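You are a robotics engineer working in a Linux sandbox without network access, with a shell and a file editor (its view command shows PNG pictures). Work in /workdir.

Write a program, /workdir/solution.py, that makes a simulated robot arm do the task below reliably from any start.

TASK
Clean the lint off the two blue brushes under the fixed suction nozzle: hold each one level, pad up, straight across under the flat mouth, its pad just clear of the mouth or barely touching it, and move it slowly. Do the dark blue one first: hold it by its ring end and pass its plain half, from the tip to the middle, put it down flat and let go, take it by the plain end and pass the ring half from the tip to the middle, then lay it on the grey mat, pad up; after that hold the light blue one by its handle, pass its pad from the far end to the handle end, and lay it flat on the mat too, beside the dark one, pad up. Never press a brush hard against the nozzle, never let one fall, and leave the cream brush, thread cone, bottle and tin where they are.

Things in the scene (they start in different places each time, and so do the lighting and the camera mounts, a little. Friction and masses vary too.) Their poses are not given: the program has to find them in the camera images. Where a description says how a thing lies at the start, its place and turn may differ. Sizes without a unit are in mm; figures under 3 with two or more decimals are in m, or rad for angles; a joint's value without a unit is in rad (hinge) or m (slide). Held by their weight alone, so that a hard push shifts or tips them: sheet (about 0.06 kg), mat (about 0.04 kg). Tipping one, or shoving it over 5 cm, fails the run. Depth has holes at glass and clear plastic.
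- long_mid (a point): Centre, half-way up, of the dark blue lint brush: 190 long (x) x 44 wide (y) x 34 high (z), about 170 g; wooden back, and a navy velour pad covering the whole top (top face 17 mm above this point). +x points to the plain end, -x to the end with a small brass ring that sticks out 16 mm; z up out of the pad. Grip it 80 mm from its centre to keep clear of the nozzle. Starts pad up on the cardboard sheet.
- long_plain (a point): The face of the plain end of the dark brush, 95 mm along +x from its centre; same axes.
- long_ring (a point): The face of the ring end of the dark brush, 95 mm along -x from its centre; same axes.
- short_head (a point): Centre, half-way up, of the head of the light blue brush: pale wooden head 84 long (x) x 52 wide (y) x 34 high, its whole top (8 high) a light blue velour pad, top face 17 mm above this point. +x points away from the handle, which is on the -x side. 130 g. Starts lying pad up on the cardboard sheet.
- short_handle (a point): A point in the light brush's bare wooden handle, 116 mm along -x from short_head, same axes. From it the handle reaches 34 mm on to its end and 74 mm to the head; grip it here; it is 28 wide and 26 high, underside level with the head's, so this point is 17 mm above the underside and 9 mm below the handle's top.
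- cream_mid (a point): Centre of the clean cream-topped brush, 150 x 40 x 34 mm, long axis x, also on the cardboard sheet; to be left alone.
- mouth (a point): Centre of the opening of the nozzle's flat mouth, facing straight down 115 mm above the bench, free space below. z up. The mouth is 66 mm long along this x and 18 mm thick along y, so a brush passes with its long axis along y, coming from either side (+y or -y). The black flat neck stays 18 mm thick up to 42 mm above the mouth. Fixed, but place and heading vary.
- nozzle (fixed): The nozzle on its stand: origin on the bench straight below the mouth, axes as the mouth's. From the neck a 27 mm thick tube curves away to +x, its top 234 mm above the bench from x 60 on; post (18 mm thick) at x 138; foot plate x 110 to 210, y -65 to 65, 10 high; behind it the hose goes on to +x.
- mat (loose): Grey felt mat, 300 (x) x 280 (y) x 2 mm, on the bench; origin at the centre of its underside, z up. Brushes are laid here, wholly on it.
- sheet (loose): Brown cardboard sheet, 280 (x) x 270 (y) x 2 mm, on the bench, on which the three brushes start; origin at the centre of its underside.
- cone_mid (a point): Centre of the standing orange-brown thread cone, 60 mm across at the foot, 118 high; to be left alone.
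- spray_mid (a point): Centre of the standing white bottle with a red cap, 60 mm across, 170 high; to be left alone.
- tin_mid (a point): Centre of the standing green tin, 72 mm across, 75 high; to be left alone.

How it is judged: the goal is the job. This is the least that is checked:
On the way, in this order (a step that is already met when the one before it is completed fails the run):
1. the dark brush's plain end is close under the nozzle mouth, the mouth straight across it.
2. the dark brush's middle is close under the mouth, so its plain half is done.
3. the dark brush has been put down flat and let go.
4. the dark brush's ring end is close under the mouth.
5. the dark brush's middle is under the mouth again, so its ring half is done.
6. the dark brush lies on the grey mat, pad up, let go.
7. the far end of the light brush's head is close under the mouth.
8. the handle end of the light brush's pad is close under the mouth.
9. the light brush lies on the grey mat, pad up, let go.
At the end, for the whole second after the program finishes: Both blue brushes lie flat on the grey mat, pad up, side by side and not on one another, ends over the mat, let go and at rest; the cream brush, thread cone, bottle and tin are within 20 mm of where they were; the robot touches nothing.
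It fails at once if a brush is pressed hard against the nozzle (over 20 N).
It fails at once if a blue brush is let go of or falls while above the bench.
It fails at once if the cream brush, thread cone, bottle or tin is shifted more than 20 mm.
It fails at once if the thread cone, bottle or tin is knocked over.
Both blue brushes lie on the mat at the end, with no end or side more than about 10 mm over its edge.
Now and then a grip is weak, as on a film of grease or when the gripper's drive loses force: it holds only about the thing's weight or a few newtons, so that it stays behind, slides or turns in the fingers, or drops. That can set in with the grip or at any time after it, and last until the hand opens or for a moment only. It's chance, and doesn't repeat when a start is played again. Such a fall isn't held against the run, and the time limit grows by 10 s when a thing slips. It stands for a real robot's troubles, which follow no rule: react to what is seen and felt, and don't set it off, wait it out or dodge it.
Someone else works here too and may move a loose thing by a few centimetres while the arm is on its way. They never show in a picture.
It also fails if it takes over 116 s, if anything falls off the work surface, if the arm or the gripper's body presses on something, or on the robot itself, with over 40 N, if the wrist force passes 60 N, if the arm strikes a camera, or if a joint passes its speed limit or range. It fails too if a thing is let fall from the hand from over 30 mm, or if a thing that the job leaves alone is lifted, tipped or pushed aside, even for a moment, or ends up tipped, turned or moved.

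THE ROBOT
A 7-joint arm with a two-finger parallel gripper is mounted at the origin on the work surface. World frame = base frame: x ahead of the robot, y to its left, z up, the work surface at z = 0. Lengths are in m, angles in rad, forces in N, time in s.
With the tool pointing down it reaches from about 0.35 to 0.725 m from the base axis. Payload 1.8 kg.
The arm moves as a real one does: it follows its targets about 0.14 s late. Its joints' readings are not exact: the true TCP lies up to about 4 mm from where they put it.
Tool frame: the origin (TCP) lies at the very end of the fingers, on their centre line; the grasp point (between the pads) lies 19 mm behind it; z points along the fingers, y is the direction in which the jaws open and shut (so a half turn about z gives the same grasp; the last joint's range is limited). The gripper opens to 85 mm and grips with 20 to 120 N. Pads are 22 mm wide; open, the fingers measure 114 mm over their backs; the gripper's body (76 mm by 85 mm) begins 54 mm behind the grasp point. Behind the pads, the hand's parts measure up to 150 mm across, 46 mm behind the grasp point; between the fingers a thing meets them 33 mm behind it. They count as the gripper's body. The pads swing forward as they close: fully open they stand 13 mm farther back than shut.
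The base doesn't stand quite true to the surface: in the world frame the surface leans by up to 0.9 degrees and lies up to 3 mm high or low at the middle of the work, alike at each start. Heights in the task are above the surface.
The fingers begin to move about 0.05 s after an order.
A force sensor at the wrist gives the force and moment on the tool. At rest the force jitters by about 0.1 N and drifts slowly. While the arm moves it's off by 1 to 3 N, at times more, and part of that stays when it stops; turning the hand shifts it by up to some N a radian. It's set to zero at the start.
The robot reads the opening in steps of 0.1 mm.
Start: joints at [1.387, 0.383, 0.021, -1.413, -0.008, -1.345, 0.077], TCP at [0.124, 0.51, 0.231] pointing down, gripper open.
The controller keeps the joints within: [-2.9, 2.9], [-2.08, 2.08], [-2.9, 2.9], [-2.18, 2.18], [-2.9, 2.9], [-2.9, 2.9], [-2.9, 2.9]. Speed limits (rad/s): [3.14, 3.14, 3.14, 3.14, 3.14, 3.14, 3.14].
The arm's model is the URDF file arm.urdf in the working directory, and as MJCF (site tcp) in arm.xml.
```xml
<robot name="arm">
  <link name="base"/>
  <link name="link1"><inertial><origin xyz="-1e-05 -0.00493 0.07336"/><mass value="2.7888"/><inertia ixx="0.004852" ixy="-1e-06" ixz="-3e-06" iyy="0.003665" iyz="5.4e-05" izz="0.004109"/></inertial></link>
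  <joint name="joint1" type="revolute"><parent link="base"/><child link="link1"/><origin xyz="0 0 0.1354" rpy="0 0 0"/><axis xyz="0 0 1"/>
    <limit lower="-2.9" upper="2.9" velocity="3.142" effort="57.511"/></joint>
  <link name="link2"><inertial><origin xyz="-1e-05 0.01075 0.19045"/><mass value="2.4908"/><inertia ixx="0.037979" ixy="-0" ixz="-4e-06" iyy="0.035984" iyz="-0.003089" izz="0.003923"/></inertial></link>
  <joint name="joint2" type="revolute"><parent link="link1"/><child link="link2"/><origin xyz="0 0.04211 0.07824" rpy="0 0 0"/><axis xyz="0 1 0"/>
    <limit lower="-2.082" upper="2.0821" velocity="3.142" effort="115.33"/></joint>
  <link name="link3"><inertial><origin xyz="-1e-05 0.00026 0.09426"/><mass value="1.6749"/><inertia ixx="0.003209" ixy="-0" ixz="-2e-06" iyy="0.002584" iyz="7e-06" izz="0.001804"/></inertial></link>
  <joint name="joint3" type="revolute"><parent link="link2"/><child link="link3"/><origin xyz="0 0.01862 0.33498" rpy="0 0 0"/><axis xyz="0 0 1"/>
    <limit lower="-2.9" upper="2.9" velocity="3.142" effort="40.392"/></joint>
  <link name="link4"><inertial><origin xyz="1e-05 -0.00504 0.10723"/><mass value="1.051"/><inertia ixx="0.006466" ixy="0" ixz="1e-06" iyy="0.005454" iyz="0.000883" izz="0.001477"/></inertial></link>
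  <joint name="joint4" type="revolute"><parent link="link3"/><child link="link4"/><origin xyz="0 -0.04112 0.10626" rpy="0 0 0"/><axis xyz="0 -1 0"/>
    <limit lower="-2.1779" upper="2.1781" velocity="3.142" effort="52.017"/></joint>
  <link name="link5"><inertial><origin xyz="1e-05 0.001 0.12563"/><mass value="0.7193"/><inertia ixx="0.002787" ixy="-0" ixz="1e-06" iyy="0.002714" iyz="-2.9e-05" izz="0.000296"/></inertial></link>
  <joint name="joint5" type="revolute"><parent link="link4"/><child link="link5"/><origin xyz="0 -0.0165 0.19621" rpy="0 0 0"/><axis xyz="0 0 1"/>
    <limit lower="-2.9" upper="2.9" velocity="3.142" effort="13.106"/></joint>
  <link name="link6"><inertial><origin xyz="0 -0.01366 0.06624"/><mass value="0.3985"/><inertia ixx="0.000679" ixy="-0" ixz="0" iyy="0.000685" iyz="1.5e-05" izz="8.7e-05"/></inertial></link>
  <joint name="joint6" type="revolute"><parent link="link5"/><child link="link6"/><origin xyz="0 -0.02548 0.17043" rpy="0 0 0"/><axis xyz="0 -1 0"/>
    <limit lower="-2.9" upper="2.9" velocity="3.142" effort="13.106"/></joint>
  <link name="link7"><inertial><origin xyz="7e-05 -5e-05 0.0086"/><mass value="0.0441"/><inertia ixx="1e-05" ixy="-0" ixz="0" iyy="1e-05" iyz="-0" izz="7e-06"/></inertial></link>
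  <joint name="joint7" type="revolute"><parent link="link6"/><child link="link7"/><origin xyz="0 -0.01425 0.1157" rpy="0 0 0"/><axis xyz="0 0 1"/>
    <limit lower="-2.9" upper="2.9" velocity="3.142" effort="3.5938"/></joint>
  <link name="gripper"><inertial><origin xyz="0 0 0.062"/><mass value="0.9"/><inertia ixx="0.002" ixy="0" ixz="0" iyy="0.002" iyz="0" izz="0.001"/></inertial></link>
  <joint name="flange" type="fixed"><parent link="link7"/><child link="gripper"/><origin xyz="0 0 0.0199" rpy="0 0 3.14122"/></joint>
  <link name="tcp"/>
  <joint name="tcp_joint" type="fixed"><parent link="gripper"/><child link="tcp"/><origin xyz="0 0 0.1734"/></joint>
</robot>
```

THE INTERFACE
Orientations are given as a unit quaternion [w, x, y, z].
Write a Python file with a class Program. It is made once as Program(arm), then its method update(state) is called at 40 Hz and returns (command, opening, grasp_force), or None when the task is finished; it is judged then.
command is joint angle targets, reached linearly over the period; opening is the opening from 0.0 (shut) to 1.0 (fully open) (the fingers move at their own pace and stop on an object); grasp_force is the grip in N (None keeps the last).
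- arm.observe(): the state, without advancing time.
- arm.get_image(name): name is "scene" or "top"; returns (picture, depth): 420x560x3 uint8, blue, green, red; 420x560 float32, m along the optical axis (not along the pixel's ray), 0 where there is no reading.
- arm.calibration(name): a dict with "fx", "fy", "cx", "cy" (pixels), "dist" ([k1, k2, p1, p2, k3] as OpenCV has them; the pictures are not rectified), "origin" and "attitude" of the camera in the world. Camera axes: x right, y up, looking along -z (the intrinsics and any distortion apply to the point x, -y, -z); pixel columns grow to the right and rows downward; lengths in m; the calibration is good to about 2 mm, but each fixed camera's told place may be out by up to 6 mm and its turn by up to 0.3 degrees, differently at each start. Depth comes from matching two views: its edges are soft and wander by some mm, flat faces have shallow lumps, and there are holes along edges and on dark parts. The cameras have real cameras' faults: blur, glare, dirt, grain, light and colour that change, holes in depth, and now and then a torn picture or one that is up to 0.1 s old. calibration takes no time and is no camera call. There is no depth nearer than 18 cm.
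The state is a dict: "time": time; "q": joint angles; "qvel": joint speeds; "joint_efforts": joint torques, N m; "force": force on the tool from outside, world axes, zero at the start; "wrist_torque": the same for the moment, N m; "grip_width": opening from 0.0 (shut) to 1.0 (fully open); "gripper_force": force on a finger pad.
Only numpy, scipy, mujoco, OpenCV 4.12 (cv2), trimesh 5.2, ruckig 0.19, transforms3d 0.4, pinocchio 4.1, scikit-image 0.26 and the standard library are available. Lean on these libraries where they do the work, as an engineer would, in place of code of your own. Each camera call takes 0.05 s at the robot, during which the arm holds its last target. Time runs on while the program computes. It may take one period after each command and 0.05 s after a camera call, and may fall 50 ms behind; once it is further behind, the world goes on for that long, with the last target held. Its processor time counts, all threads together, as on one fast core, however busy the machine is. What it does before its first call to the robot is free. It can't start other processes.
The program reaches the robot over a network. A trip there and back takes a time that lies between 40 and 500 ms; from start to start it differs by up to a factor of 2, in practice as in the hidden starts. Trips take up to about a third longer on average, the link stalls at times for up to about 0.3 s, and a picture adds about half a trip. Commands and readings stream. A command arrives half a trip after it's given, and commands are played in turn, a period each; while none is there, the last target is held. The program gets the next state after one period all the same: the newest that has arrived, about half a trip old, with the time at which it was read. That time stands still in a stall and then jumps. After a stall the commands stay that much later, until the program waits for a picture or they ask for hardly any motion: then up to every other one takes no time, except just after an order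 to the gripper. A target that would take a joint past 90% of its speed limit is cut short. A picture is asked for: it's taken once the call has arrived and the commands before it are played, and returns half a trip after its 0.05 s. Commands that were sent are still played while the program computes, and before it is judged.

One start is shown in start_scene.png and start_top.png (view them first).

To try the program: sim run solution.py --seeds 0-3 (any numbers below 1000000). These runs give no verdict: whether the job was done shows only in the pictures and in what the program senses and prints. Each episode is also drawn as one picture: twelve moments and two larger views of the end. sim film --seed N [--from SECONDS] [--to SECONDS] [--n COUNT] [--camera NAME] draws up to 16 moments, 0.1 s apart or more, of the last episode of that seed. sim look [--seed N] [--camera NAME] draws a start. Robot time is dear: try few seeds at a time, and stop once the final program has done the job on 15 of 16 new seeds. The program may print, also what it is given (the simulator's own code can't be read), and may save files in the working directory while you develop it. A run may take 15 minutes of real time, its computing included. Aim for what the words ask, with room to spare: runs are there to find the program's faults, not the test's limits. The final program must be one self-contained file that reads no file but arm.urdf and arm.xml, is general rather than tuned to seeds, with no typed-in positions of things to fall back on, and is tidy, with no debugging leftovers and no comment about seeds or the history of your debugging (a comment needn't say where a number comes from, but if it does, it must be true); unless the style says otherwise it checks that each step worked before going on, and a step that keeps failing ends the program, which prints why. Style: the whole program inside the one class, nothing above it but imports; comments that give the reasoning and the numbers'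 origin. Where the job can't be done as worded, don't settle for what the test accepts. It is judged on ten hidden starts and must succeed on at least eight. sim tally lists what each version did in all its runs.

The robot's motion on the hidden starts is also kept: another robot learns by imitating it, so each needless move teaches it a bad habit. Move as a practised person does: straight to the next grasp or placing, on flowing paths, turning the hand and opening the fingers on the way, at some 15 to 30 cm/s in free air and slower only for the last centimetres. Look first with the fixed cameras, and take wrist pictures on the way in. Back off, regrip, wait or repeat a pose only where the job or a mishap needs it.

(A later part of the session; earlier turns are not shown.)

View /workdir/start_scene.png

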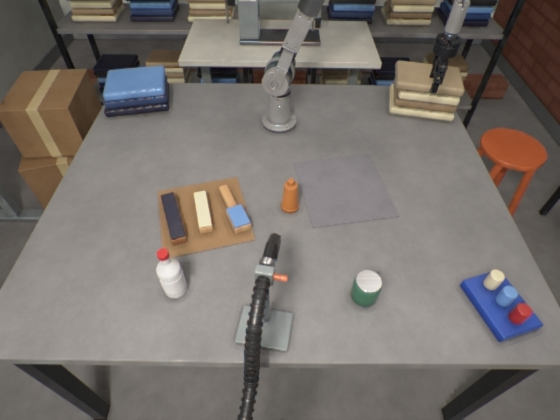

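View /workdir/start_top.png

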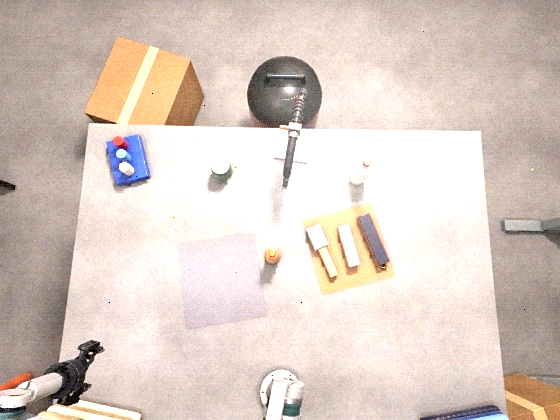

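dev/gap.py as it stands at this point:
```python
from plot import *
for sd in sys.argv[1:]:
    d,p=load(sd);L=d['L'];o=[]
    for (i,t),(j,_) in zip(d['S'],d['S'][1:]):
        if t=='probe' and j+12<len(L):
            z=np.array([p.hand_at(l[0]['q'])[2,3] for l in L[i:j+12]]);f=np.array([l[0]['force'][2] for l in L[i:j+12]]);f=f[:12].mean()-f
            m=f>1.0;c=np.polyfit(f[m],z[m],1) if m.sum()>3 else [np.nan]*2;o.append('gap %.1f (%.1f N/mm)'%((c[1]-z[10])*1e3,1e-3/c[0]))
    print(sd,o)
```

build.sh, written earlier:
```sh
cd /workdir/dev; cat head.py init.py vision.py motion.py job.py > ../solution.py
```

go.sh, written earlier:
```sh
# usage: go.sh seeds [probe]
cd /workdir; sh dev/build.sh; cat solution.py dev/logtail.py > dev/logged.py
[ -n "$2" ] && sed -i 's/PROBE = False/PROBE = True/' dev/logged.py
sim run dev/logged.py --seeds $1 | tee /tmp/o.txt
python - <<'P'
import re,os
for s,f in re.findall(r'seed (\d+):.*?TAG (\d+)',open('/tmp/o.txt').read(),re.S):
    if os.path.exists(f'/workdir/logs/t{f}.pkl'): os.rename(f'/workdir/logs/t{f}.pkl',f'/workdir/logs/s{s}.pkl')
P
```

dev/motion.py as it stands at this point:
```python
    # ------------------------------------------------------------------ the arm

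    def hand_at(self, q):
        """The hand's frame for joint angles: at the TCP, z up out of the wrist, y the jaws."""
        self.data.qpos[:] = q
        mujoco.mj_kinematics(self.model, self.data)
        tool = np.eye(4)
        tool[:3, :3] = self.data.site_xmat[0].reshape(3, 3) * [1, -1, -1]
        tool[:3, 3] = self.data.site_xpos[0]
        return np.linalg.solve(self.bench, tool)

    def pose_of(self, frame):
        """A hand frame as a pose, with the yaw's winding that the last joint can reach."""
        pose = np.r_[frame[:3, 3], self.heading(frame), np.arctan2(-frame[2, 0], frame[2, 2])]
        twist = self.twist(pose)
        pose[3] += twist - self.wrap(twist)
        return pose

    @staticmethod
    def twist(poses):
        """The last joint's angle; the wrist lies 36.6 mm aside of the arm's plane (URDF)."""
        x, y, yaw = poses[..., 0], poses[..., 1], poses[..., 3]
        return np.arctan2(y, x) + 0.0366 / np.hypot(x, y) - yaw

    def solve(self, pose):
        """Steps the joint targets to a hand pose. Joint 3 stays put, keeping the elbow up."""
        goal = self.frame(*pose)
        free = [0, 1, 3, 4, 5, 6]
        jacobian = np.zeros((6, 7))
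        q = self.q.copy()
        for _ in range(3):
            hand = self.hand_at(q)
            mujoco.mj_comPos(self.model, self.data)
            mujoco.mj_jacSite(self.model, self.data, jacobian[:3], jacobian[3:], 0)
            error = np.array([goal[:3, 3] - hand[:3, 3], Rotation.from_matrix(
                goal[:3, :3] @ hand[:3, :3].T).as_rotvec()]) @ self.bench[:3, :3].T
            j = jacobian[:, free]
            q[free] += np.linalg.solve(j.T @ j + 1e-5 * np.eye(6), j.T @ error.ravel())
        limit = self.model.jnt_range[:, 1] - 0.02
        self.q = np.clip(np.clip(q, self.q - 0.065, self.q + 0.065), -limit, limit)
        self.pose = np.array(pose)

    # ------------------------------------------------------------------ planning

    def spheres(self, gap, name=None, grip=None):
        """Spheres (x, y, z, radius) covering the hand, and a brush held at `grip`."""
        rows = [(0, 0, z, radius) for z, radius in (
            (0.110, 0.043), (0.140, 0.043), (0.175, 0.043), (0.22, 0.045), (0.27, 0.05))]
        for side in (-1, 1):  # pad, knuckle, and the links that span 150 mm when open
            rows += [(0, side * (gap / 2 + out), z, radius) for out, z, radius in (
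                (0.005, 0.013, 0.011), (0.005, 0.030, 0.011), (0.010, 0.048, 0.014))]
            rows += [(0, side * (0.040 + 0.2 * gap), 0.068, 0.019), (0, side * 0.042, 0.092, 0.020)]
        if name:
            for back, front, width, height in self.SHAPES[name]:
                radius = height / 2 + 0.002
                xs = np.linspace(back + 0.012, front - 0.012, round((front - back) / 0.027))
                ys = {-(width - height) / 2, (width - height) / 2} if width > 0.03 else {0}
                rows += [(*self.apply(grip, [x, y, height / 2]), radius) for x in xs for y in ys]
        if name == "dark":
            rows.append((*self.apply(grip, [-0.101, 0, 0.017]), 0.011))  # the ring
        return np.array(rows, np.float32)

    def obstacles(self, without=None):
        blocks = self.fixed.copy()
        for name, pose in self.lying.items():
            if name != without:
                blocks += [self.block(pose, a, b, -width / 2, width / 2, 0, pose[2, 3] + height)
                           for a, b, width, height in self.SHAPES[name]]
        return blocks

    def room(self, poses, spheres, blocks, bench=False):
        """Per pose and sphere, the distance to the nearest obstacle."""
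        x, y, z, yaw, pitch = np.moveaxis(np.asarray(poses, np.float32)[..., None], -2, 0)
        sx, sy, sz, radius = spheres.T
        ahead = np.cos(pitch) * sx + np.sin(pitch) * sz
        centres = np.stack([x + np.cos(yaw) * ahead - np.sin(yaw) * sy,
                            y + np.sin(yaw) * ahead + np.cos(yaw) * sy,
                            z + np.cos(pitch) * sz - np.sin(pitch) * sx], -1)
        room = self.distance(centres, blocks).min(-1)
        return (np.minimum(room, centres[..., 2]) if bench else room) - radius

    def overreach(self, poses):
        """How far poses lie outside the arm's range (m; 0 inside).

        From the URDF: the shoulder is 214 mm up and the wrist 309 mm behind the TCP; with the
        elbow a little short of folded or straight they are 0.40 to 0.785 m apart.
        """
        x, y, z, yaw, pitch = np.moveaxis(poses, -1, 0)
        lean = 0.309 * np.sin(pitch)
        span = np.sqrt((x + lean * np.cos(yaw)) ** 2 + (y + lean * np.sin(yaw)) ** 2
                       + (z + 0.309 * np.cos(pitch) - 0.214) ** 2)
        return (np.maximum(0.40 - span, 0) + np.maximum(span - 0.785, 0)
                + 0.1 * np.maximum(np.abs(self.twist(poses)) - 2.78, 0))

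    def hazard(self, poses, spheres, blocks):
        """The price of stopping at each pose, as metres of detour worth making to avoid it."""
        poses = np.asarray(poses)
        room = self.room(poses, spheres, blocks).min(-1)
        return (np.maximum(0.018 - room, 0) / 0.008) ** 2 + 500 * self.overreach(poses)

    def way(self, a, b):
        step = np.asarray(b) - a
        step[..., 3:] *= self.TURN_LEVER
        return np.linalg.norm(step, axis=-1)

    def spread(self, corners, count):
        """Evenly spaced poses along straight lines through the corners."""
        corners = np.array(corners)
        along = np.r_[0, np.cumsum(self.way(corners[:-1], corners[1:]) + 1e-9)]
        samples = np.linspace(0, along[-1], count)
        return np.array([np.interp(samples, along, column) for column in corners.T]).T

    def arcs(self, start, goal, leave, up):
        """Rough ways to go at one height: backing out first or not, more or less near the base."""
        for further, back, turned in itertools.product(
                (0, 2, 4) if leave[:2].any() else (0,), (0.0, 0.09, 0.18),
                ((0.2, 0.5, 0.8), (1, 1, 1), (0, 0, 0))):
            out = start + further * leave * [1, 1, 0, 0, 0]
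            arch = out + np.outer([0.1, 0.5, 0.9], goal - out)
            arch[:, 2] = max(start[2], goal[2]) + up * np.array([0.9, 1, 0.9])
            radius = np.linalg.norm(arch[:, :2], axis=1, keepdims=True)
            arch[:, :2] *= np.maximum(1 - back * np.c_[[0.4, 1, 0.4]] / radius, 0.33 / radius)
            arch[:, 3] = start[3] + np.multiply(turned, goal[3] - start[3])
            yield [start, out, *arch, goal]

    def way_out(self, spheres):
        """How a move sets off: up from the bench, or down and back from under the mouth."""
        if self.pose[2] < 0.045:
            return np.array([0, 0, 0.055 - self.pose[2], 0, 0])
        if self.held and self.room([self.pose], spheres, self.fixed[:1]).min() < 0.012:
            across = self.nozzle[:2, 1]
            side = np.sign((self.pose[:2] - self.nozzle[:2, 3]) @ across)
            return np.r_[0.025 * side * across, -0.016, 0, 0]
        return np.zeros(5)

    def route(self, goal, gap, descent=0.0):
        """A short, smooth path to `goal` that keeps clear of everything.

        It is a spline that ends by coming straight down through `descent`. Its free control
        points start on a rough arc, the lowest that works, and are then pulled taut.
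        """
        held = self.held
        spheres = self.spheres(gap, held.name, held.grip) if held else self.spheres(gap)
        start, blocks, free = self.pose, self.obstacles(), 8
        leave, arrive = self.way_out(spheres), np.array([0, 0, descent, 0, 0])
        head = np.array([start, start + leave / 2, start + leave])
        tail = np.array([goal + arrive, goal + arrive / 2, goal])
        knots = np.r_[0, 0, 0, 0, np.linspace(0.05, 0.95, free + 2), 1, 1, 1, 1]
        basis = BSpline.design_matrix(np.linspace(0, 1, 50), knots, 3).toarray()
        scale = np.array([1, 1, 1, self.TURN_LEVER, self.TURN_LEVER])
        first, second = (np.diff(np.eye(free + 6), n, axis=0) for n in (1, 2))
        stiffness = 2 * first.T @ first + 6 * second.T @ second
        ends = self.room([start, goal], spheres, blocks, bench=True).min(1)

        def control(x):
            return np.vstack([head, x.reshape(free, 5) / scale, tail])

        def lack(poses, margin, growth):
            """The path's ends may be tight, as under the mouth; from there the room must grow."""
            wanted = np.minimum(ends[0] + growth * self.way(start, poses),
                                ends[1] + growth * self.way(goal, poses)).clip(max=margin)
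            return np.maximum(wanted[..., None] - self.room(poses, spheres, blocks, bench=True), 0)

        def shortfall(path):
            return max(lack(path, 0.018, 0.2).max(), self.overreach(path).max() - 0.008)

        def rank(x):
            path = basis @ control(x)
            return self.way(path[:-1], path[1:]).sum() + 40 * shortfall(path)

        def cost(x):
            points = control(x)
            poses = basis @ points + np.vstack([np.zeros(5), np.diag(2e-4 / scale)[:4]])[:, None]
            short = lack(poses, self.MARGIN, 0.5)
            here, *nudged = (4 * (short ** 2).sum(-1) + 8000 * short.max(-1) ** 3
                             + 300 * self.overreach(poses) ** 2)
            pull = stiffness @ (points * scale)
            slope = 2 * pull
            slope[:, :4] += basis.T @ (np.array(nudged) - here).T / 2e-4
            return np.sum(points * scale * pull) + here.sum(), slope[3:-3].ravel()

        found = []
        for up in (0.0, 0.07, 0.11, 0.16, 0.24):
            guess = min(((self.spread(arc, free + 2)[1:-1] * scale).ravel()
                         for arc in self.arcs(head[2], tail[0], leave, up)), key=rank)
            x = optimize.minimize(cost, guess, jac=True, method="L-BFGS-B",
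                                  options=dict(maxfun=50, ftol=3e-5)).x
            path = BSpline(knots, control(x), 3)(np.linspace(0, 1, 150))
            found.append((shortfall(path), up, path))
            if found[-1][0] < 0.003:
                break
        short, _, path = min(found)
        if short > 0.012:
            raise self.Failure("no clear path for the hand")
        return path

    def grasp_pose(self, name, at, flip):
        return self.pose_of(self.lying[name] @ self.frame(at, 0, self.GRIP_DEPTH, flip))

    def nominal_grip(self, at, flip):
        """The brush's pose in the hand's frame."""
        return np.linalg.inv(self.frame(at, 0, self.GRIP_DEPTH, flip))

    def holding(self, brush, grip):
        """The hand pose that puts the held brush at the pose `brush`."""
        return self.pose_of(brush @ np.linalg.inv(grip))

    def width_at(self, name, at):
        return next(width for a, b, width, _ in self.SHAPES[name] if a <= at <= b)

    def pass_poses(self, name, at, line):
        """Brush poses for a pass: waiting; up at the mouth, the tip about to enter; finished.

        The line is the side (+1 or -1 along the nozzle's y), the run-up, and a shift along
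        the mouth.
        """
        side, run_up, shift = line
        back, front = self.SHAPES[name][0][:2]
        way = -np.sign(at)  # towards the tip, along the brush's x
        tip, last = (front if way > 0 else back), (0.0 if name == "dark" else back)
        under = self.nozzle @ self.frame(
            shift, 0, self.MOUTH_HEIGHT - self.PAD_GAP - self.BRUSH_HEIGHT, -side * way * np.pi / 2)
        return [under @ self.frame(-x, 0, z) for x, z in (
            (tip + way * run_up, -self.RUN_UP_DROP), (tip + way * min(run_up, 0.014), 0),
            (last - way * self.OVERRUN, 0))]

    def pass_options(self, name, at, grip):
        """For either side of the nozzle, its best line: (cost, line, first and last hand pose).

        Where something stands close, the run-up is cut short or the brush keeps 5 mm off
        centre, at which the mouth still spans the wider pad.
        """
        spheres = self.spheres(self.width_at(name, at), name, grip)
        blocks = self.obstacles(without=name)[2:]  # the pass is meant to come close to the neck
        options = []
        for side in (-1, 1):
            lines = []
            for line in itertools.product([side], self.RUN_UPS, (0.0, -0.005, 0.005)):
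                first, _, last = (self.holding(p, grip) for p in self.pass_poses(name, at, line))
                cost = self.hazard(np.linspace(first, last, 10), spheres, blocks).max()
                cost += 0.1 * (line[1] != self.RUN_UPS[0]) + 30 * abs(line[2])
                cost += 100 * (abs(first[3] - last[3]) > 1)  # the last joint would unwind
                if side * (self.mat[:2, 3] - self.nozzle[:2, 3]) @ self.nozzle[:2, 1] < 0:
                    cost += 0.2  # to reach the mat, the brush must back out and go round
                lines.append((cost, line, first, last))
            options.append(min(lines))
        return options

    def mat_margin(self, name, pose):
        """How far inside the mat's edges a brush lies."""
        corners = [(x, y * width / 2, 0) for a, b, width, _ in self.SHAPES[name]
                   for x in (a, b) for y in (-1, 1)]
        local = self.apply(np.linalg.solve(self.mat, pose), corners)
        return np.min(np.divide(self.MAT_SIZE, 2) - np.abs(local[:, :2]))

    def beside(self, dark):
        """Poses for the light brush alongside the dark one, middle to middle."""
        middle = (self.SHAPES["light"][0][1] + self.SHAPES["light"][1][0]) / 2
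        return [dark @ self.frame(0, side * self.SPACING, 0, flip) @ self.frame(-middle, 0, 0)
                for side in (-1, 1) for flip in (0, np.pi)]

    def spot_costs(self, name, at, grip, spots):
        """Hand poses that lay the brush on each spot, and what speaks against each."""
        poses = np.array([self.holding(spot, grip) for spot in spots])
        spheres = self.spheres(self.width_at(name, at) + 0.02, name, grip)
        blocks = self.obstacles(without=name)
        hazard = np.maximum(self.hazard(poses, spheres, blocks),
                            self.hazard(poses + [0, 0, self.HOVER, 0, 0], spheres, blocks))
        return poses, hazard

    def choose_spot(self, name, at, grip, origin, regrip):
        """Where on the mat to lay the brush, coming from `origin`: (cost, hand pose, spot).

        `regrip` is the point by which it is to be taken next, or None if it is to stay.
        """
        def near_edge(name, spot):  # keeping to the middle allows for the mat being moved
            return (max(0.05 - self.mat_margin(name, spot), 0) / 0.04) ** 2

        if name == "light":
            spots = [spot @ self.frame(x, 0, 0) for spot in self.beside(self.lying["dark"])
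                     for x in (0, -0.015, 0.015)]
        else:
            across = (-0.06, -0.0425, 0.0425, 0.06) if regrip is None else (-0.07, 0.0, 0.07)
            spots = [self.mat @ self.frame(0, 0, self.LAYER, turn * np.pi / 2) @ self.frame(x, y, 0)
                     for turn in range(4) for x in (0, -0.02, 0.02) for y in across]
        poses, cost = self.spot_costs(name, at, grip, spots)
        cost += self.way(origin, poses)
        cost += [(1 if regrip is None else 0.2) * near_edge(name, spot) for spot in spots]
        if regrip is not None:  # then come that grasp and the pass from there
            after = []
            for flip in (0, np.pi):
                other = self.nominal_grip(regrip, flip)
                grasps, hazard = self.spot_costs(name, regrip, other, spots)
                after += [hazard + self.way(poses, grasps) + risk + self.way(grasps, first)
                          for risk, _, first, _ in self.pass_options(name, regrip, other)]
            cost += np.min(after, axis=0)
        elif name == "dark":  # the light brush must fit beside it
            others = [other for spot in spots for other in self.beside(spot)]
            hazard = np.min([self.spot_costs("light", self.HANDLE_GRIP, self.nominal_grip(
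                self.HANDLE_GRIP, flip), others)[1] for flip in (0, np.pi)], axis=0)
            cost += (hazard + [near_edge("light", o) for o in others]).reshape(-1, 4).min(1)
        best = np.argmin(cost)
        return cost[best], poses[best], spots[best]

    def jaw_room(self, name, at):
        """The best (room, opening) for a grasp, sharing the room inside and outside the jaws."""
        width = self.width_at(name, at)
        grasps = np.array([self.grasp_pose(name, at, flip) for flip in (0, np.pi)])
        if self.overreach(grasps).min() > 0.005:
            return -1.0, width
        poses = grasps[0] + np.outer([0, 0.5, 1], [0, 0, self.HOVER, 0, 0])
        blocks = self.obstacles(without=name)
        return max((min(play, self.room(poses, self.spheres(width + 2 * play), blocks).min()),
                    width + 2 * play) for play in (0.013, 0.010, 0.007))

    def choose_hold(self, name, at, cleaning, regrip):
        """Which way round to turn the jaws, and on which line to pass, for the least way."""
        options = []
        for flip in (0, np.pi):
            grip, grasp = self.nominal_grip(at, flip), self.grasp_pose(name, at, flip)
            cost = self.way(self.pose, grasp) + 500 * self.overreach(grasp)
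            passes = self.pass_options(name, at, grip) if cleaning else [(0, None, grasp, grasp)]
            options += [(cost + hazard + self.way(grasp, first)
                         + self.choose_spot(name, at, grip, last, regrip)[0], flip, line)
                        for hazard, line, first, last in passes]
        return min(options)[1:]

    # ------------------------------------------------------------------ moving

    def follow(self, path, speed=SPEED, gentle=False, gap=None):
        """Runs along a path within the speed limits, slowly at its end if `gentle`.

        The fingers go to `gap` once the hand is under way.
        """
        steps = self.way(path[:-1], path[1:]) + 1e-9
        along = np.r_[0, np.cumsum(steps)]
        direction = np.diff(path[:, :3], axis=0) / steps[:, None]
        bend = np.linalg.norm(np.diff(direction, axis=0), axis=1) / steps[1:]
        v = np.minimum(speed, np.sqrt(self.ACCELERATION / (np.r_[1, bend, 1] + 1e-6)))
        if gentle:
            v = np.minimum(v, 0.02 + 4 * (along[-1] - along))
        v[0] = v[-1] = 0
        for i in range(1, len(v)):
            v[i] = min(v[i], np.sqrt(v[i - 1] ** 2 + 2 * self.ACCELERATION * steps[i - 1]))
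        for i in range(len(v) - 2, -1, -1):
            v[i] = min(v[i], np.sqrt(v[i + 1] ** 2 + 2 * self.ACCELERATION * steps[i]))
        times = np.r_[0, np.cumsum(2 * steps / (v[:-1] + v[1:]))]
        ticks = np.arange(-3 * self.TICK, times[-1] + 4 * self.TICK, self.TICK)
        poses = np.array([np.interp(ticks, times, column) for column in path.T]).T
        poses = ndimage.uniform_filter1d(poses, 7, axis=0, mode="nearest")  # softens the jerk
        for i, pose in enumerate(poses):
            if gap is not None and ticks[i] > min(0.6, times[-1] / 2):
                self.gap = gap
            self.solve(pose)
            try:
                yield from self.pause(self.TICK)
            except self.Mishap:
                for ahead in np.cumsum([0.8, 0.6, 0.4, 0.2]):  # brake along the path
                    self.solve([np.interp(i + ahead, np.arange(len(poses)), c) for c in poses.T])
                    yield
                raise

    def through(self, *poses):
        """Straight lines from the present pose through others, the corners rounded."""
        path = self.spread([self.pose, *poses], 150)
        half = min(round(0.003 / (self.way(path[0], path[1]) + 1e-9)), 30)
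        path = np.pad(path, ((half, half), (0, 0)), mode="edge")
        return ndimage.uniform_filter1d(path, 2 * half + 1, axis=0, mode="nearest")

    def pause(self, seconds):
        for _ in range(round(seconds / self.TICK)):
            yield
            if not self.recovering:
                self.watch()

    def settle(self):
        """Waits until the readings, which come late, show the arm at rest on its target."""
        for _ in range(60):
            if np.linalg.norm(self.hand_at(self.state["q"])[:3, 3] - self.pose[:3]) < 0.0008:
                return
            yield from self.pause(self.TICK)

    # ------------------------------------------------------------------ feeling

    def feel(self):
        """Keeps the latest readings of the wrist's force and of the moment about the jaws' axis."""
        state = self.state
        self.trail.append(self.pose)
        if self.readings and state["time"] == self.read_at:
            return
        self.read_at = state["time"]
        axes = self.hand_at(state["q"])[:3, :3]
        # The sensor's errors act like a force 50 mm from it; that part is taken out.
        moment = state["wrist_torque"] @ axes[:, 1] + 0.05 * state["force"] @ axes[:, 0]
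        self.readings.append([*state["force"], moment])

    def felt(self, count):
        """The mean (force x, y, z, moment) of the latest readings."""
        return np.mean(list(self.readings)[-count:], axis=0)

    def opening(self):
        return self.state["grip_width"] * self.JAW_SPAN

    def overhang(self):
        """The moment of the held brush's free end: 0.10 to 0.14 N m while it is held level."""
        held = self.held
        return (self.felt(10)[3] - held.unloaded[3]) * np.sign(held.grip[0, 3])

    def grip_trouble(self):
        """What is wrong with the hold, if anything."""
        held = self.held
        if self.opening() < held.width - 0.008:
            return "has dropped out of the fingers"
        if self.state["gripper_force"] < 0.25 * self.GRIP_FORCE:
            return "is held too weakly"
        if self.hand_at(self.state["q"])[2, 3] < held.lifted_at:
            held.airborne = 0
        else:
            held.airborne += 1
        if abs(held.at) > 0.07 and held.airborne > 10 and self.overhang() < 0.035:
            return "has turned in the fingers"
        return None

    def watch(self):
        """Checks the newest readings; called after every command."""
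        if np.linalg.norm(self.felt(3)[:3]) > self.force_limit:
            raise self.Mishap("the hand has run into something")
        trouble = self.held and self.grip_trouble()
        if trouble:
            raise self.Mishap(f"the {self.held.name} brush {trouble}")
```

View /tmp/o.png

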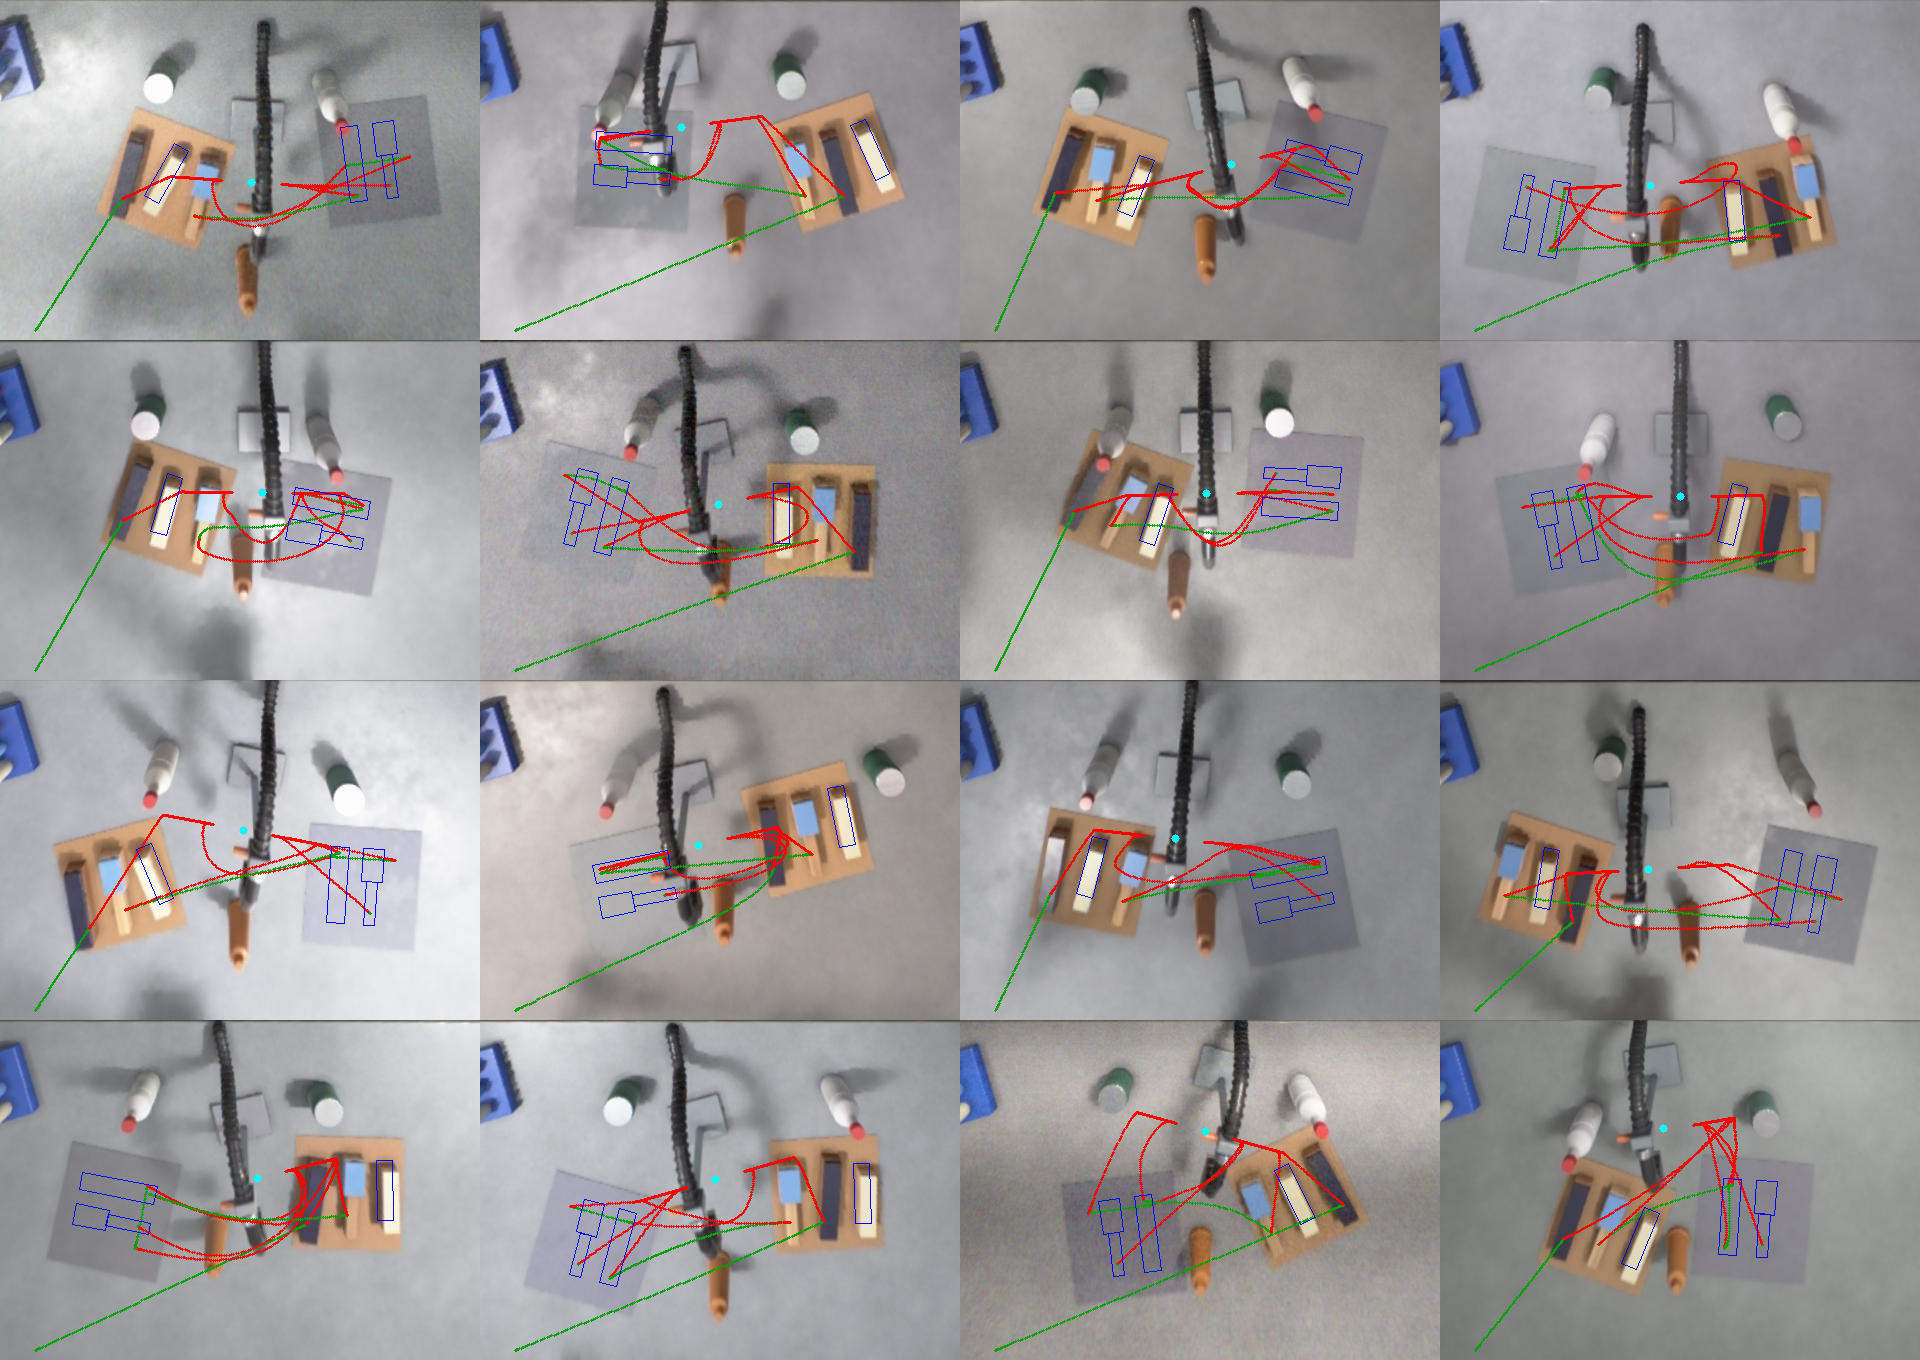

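```bash
cd /workdir/dev; python - <<'E'
s=open('motion.py').read()
s=s.replace('''            wanted = np.minimum(ends[0] + growth * self.way(start, poses),
''','''            gone = np.maximum(self.way(start, poses) - 0.7 * max(leave[2], 0), 0)
            wanted = np.minimum(ends[0] + growth * gone,
''')
open('motion.py','w').write(s)
E
sh build.sh; OMP_NUM_THREADS=1 python t5.py | grep -v flip | head -14; sh go.sh 2-5 probe; python gap.py 2 3 4 5
```

```text
0 T 38.6 err 0.0 [1.4  0.95 0.03 2.06 0.04 1.34 2.29] v 1.5 a 0.9 
   0.51/39/64/z236 0.32/42/33/z79 0.58/166/22/z146 0.22/23/34/z68 0.26/45/33/z80 0.36/62/27/z84 0.48/42/27/z77 0.52/95/19/z79 0.42/47/26/z83 0.07/26/45/z80
1 T 38.9 err 0.0 [1.4  0.87 0.03 2.15 0.03 1.34 1.79] v 0.9 a 0.9 
   0.93/57/43/z236 0.42/36/27/z80 0.31/73/24/z84 0.22/43/35/z74 0.13/66/23/z79 0.18/105/25/z84 0.72/66/24/z95 0.39/32/35/z79 0.32/127/20/z84 0.07/35/45/z80
2 T 38.9 err 0.0 [1.4  0.8  0.03 1.87 0.04 1.34 2.19] v 1.3 a 1.0 
   0.49/34/62/z236 0.34/50/27/z80 0.51/365/23/z152 0.22/38/36/z73 0.21/38/26/z79 0.30/88/28/z84 0.75/52/21/z98 0.30/39/33/z80 0.55/100/22/z152 0.07/33/45/z80
3 T 44.1 err 0.0 [1.4  0.78 0.03 2.15 0.04 1.34 2.3 ] v 1.6 a 0.9 
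   0.85/75/70/z236 0.76/139/25/z111 0.38/79/27/z83 0.22/36/36/z73 0.36/47/30/z79 0.39/93/27/z83 0.87/61/24/z121 0.38/37/23/z80 0.92/739/22/z208 0.07/25/45/z80
4 T 38.5 err 0.0 [1.4  0.78 0.03 2.09 0.03 1.34 2.17] v 1.4 a 0.9 
   0.54/38/66/z236 0.31/43/31/z79 0.52/275/13/z179 0.22/35/36/z73 0.13/40/22/z79 0.23/84/27/z83 0.62/55/25/z102 0.69/284/23/z183 0.25/99/20/z83 0.07/34/45/z80
5 T 43.3 err 0.0 [1.4  1.01 0.03 2.15 0.04 1.34 2.18] v 1.3 a 0.9 
   0.95/52/69/z236 0.42/41/27/z79 0.80/153/22/z172 0.22/21/34/z68 0.28/39/31/z79 0.35/60/28/z84 0.81/82/25/z145 0.66/232/24/z170 0.41/66/26/z83 0.07/33/45/z80
6 T 37.9 err 0.0 [1.4  0.85 0.03 1.91 0.03 1.34 2.41] v 1.2 a 0.9 
   0.53/44/64/z236 0.27/48/32/z79 0.48/157/17/z101 0.22/42/36/z73 0.17/49/28/z80 0.29/80/28/z83 0.67/69/24/z103 0.25/40/30/z79 0.50/143/19/z111 0.07/33/45/z80
seed 2: ran (63.83 s, 1.15 s of it while the program computed)
  peaks (forces smoothed over 0.04 s; joint_speed as a share of its limit): {'wrist_N': 8.73, 'joint_speed': 0.39}; upsets: ['mat was moved 19 mm at 19.0 s']
  printed:
    TAG 2960892
       0.0 s  dark -0.08 flip 3 (1, 0.028, 0.0) [0.013 0.07 ]
       3.6 s  relocate dark [0.99 0.79] 1 [ 3. -2.]
       7.6 s  held [-4.3 -0.1 -0.8] pitch -0.11 tip 0.6 0.95 [ 0.1 -0.2] [0.9  0.71]
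      12.8 s  held [-106.6    0.   -58.9] pitch 57.28 tip 188.7 0.13 [-0.] [0.37]
      12.8 s  held [ 0.4  0.  -1.2] pitch 0.49 tip 2.0 0.9 [-0.5  0.5] [0.55 0.43]
      12.8 s  mat 149 [ 522. -296.]
      12.8 s  probe
      16.2 s  probe end
      16.6 s  passed the dark brush, held -80 mm from its pad's middle
      21.4 s  release 5.6
      21.7 s  dark 0.08 flip 3 (-1, 0.028, 0.0) [0.013 0.07 ]
      23.4 s  relocate dark [0.91 0.76] 1 [ 1. -3.]
      26.7 s  held [ 0.8 -2.6 -1. ] pitch -0.50 tip 1.9 0.91 [ 0.3 -0.3] [0.97 0.68]
      31.8 s  held [ 90.9  -0.  -62.7] pitch -56.49 tip 184.7 0.13 [0.3] [0.84]
      31.8 s  held [-3.9  1.4 -0.1] pitch 0.22 tip 0.2 0.94 [-0.6  0.6] [0.54 0.5 ]
      31.8 s  mat 90 [ 530. -306.]
      31.8 s  probe
      35.0 s  probe end
      35.4 s  passed the dark brush, held +80 mm from its pad's middle
      39.0 s  release 6.4
      39.3 s  light -0.12 flip 0 (1, 0.028, 0.0) [0.013 0.054]
      42.9 s  relocate light [0.96 0.81] 1 [ 2. -1.]
      42.9 s  relocate dark [0.93 0.76] 1 [1. 2.]
      46.8 s  held [-0.2  0.7 -0. ] pitch -0.13 tip 0.1 0.91 [-0.5  0.5] [0.9  0.85]
      51.5 s  held [-143.1    0.   -99.6] pitch 57.29 tip 175.9 -0.01 [1.4] [0.55]
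      51.5 s  held [-1.1 -2.  -1.6] pitch 0.42 tip 1.9 0.86 [-0.2  0.1] [0.87 0.66]
      51.5 s  mat 135 [ 530. -306.]
      51.5 s  probe
      55.0 s  probe end
      55.5 s  passed the light brush, held -120 mm from its pad's middle
      60.7 s  release 6.1
      62.0 s  relocate dark [0.95 0.51] 1 [ 1. -1.]
      62.0 s  relocate light [0.93 0.76] 1 [ 0. -1.]
      62.0 s  both brushes are cleaned and lie on the mat
seed 3: ran (91.77 s, 1.55 s of it while the program computed)
  peaks (forces smoothed over 0.04 s; joint_speed as a share of its limit): {'wrist_N': 13.41, 'joint_speed': 0.52}; upsets: ['mat was moved 25 mm at 2.5 s']
  printed:
    TAG 3091031
       0.0 s  dark -0.08 flip 0 (1, 0.028, 0.005) [0.013 0.07 ]
       4.8 s  relocate dark [0.98 0.81] 1 [3. 1.]
      10.3 s  held [-1.2 -2.3 -1.2] pitch -0.03 tip 1.2 0.91 [ 0. -0.] [0.82 0.89]
      15.5 s  held [-3.5 -0.6 -0.7] pitch -0.18 tip 0.4 0.72 [-0.1] [0.54]
      15.5 s  mat 50 [403. 394.]
      15.5 s  probe
      17.9 s  probe end
      18.3 s  passed the dark brush, held -80 mm from its pad's middle
      22.3 s  release 4.4
      22.6 s  dark 0.08 flip 0 (1, 0.028, 0.005) [0.013 0.07 ]
      24.3 s  relocate dark [0.87 0.44] 1 [3. 4.]
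      28.2 s  held [-2.7 -1.6 -2. ] pitch -0.76 tip 3.3 0.92 [-0.2  0.1] [0.71 0.91]
      33.2 s  held [ 1.2  0.9 -1.5] pitch -0.21 tip 1.9 0.72 [-0.1] [0.51]
      33.2 s  mat 90 [403. 394.]
      33.2 s  probe
      35.9 s  probe end
      36.2 s  passed the dark brush, held +80 mm from its pad's middle
      40.3 s  release 5.8
      40.6 s  light -0.12 flip 0 (-1, 0.028, 0.005) [0.013 0.054]
      44.7 s  relocate light [0.91 0.81] 1 [ 4. -1.]
      44.7 s  relocate dark [0.96 0.83] 1 [2. 1.]
      48.6 s  held [-160.     0.   -94.6] pitch 56.34 tip 176.0 0.11 [np.float64(-2.4) None] [1. 0.]
      48.6 s  held [ 0.7  1.9 -1. ] pitch 0.55 tip 1.4 0.85 [-0.2  0.3] [0.91 0.89]
      53.9 s  held [-108.9    0.  -101.4] pitch 55.07 tip 166.4 0.1 [1.] [0.78]
      53.9 s  held [-3.  -0.2  1.1] pitch -1.06 tip 1.9 0.89 [ 1.3 -0.4] [0.29 0.76]
      53.9 s  mat 83 [403. 394.]
      53.9 s  probe
      56.9 s  probe end
      57.2 s  passed the light brush, held -120 mm from its pad's middle
      61.0 s  the light brush has turned in the fingers
      62.3 s  set down droop 0.86 offset [-0.08 -0.12] cost 6.2
      68.0 s  found [320. 204.   2.] pitch -0.00 [0.95 0.53]
      68.0 s  light -0.08 flip 0 None [0.013 0.054]
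      69.7 s  relocate light [0.92 0.54] 1 [ 6. -1.]
      69.7 s  relocate dark [0.98 0.8 ] 1 [-0.  1.]
      72.7 s  the light brush has turned in the fingers
      73.9 s  set down droop 1.40 offset [0.04 0.12] cost 0.5
      79.8 s  found [507. 479.   2.] pitch -0.00 [0.93 0.72]
      79.8 s  light -0.08 flip 0 None [0.013 0.054]
      81.2 s  relocate light [0.91 0.6 ] 1 [ 4. -2.]
      81.2 s  relocate dark [0.97 0.81] 1 [-0.  0.]
      84.4 s  the light brush has turned in the fingers
      88.7 s  release 8.5
      90.0 s  relocate dark [0.99 0.79] 1 [-0. -0.]
      90.0 s  relocate light [0.93 0.69] 1 [4. 3.]
      90.0 s  both brushes are cleaned and lie on the mat
seed 4: stopped at 81.38 s: the program stopped with an error, or used up its computing time (81.38 s, 1.88 s of it while the program computed)
  peaks (forces smoothed over 0.04 s; joint_speed as a share of its limit): {'wrist_N': 17.94, 'joint_speed': 0.49}
  printed:
    Traceback (most recent call last):
      File "/workdir/dev/logged.py", line 1368, in update
        if c is None or len(s.L)%400==0: s.dump()
                                         ~~~~~~^^
      File "/workdir/dev/logged.py", line 1363, in dump
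        pickle.dump(dict(L=s.L,I=s.I,S=s.S,cal=s.cal,cams={n:c.pose for n,c in s.cameras.items()},nozzle=s.nozzle,mat=s.mat,fixed=s.fixed),open(f'/workdir/logs/t{s.tag}.pkl','wb'))
        ~~~~~~~~~~~^^^^^^^^^^^^^^^^^^^^^^^^^^^^^^^^^^^^^^^^^^^^^^^^^^^^^^^^^^^^^^^^^^^^^^^^^^^^^^^^^^^^^^^^^^^^^^^^^^^^^^^^^^^^^^^^^^^^^^^^^^^^^^^^^^^^^^^^^^^^^^^^^^^^^^^^^^^^^^^^^
    OSError: [Errno 27] File too large
    TAG 2857460
       0.0 s  dark -0.08 flip 3 (1, 0.028, 0.0) [0.013 0.07 ]
       4.0 s  relocate dark [0.98 0.82] 1 [ 3. -1.]
       8.2 s  held [-1.3  0.5 -0.1] pitch 0.01 tip 0.2 0.96 [ 0.2 -0.2] [0.97 0.88]
      13.5 s  held [-95.8  -0.  -61.6] pitch 57.07 tip 187.3 0.16 [0.2] [1.]
      13.5 s  held [-100.7    0.   -59.4] pitch 57.27 tip 189.3 0.19 [-0.3 -1.2] [1.   0.42]
      13.5 s  the dark brush sank during its pass
      16.1 s  set down droop 1.60 offset [-0.2   0.04] cost 2.7
      20.0 s  found [505. -39.   2.] pitch -0.00 [0.96 0.86]
      20.0 s  dark 0.08 flip 3 None [0.013 0.07 ]
      22.7 s  relocate dark [0.87 0.46] 1 [ 1. -1.]
      28.7 s  release 9.5
      29.2 s  dark -0.08 flip 3 (-1, 0.028, 0.0) [0.013 0.07 ]
      30.8 s  relocate dark [0.93 0.52] 1 [9. 0.]
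      34.7 s  held [ 2.4  3.3 -3.4] pitch 1.02 tip 5.1 0.95 [ 0.  -0.2] [0.88 0.84]
      34.7 s  held [ 4.   2.6 -1.8] pitch 0.19 tip 2.1 0.92 [ 0.3 -0.3] [0.88 0.77]
      40.9 s  held [-105.6    0.   -59.2] pitch 57.29 tip 188.9 0.17 [0.2] [0.58]
      40.9 s  held [-101.1   -0.   -60.3] pitch 57.28 tip 188.4 0.17 [np.float64(0.7) None] [0.36 0.  ]
      40.9 s  the dark brush sank during its pass
      43.7 s  set down droop 1.55 offset [-1.11022302e-16 -1.11022302e-16] cost 0.0
      47.4 s  found [566. -86.   2.] pitch -0.00 [0.96 0.79]
      47.4 s  dark -0.08 flip 3 (-1, 0.028, 0.0) [0.013 0.07 ]
      49.2 s  relocate dark [0.9 0.5] 1 [ 2. -1.]
      52.8 s  held [ 3.2  1.4 -2.6] pitch 0.82 tip 3.9 0.93 [-0.7  0.4] [0.86 0.78]
      58.1 s  held [-106.8   -0.   -58.9] pitch 57.27 tip 188.9 0.17 [-0.6] [0.36]
      58.1 s  held [-102.2    0.   -60.2] pitch 57.29 tip 188.5 0.16 [np.float64(0.3) None] [0.39 0.  ]
      58.1 s  the dark brush sank during its pass
      60.8 s  set down droop 1.55 offset [-1.11022302e-16 -1.11022302e-16] cost 0.0
      64.4 s  found [565. -85.   2.] pitch -0.00 [0.92 0.8 ]
      64.4 s  dark -0.08 flip 3 (-1, 0.028, 0.0) [0.013 0.07 ]
      66.3 s  relocate dark [0.94 0.43] 1 [ 4. -2.]
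      69.8 s  held [ 2.8  2.2 -2.5] pitch 0.96 tip 4.1 0.93 [-1.1  0.8] [0.83 0.74]
      75.1 s  held [-105.9   -0.   -59.2] pitch 57.29 tip 188.7 0.13 [0.2] [0.48]
      75.1 s  held [-101.9   -0.   -60.3] pitch 57.28 tip 188.5 0.16 [np.float64(-0.0) None] [0.37 0.  ]
      75.1 s  the dark brush sank during its pass
      77.8 s  set down droop 1.55 offset [-1.11022302e-16 -1.11022302e-16] cost 0.0
      80.4 s  found [567. -83.   2.] pitch -0.00 [0.91 0.81]
      80.4 s  dark -0.08 flip 3 (-1, 0.028, 0.0) [0.013 0.07 ]
seed 5: stopped at 70.35 s: the program stopped with an error, or used up its computing time (70.35 s, 1.6 s of it while the program computed)
  peaks (forces smoothed over 0.04 s; joint_speed as a share of its limit): {'wrist_N': 17.29, 'joint_speed': 0.37}
  printed:
    Traceback (most recent call last):
      File "/workdir/dev/logged.py", line 1368, in update
        if c is None or len(s.L)%400==0: s.dump()
                                         ~~~~~~^^
      File "/workdir/dev/logged.py", line 1363, in dump
        pickle.dump(dict(L=s.L,I=s.I,S=s.S,cal=s.cal,cams={n:c.pose for n,c in s.cameras.items()},nozzle=s.nozzle,mat=s.mat,fixed=s.fixed),open(f'/workdir/logs/t{s.tag}.pkl','wb'))
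        ~~~~~~~~~~~^^^^^^^^^^^^^^^^^^^^^^^^^^^^^^^^^^^^^^^^^^^^^^^^^^^^^^^^^^^^^^^^^^^^^^^^^^^^^^^^^^^^^^^^^^^^^^^^^^^^^^^^^^^^^^^^^^^^^^^^^^^^^^^^^^^^^^^^^^^^^^^^^^^^^^^^^^^^^^^^^
    OSError: [Errno 27] File too large
    TAG 2948321
       0.0 s  dark -0.08 flip 0 (-1, 0.028, 0.0) [0.013 0.07 ]
       5.7 s  relocate dark [0.98 0.8 ] 1 [ 0. -1.]
      10.0 s  held [-0.4  2.3  0.8] pitch -0.08 tip 0.9 0.92 [ 1.  -0.6] [0.96 0.76]
      15.3 s  held [-94.1  -0.  -60. ] pitch 57.29 tip 188.4 0.15 [-0.5] [0.86]
      15.3 s  held [-109.9   -0.   -55.7] pitch 56.45 tip 189.1 0.16 [np.float64(-0.4) None] [0.28 0.  ]
      15.3 s  the dark brush sank during its pass
      18.1 s  set down droop 1.74 offset [ 8.00000000e-02 -1.11022302e-16] cost 0.2
      21.4 s  found [587. -11.   2.] pitch -0.00 [0.94 0.79]
      21.4 s  dark -0.08 flip 0 (-1, 0.028, 0.0) [0.013 0.07 ]
      23.2 s  relocate dark [0.95 0.45] 1 [1. 1.]
      26.9 s  held [-0.2  1.7 -2.6] pitch 1.03 tip 4.3 0.91 [-0.5 -0. ] [0.98 0.71]
      32.4 s  held [-84.6  -0.  -62.8] pitch 55.97 tip 182.4 0.15 [0.6] [0.93]
      32.4 s  held [-109.3   -0.   -55.8] pitch 56.45 tip 189.2 0.13 [np.float64(-0.1) None] [0.3 0. ]
      32.4 s  the dark brush sank during its pass
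      35.1 s  set down droop 1.74 offset [ 8.00000000e-02 -1.11022302e-16] cost 0.2
      38.0 s  found [588.  -8.   2.] pitch -0.00 [0.93 0.85]
      38.0 s  dark -0.08 flip 0 (-1, 0.028, 0.0) [0.013 0.07 ]
      39.9 s  relocate dark [0.93 0.46] 1 [1. 1.]
      43.7 s  held [-0.1  2.7 -2.7] pitch 0.95 tip 4.3 0.92 [-0.3  0.3] [0.97 0.7 ]
      49.1 s  held [-79.6   0.  -63.2] pitch 54.84 tip 178.3 0.17 [0.4] [0.66]
      49.1 s  held [-109.4    0.   -55.8] pitch 56.49 tip 189.2 0.13 [np.float64(-0.2) None] [0.29 0.  ]
      49.1 s  the dark brush sank during its pass
      51.9 s  set down droop 1.74 offset [ 8.00000000e-02 -1.11022302e-16] cost 0.2
      54.7 s  found [592.  -2.   2.] pitch -0.00 [0.93 0.82]
      54.7 s  dark -0.08 flip 0 (-1, 0.028, 0.0) [0.013 0.07 ]
      56.8 s  relocate dark [0.96 0.47] 1 [ 1. -0.]
      60.6 s  held [ 1.5  2.6 -3.4] pitch 1.26 tip 5.5 0.89 [-0.3 -0.1] [0.97 0.8 ]
      60.6 s  held [ 1.3  1.9 -3.1] pitch 1.60 tip 5.7 0.89 [ 0.2 -0.4] [0.97 0.76]
      66.8 s  held [-79.9   0.  -63.3] pitch 54.86 tip 178.5 0.19 [0.2] [0.71]
      66.8 s  held [-108.6    0.   -56.2] pitch 56.56 tip 189.4 0.17 [np.float64(0.3) None] [0.25 0.  ]
      66.8 s  the dark brush sank during its pass
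      69.6 s  set down droop 1.74 offset [ 8.00000000e-02 -1.11022302e-16] cost 0.2
seed 2 drawn, picture: /workdir/pics/film_22_2.png
seed 3 drawn, picture: /workdir/pics/film_22_3.png
seed 4 drawn, picture: /workdir/pics/film_22_4.png
seed 5 drawn, picture: /workdir/pics/film_22_5.png
4 run
2 ['gap 3.5 (7.3 N/mm)', 'gap 2.8 (7.1 N/mm)', 'gap 3.6 (4.5 N/mm)']
3 ['gap 2.4 (6.4 N/mm)', 'gap 3.0 (4.3 N/mm)', 'gap 2.5 (5.3 N/mm)']
Traceback (most recent call last):
  File "/workdir/dev/gap.py", line 3, in <module>
    d,p=load(sd);L=d['L'];o=[]
        ~~~~^^^^
  File "/workdir/dev/plot.py", line 8, in load
    d=pickle.load(open(f'logs/s{sd}.pkl','rb'));p=Program(Arm(d))
_pickle.UnpicklingError: pickle data was truncated
```

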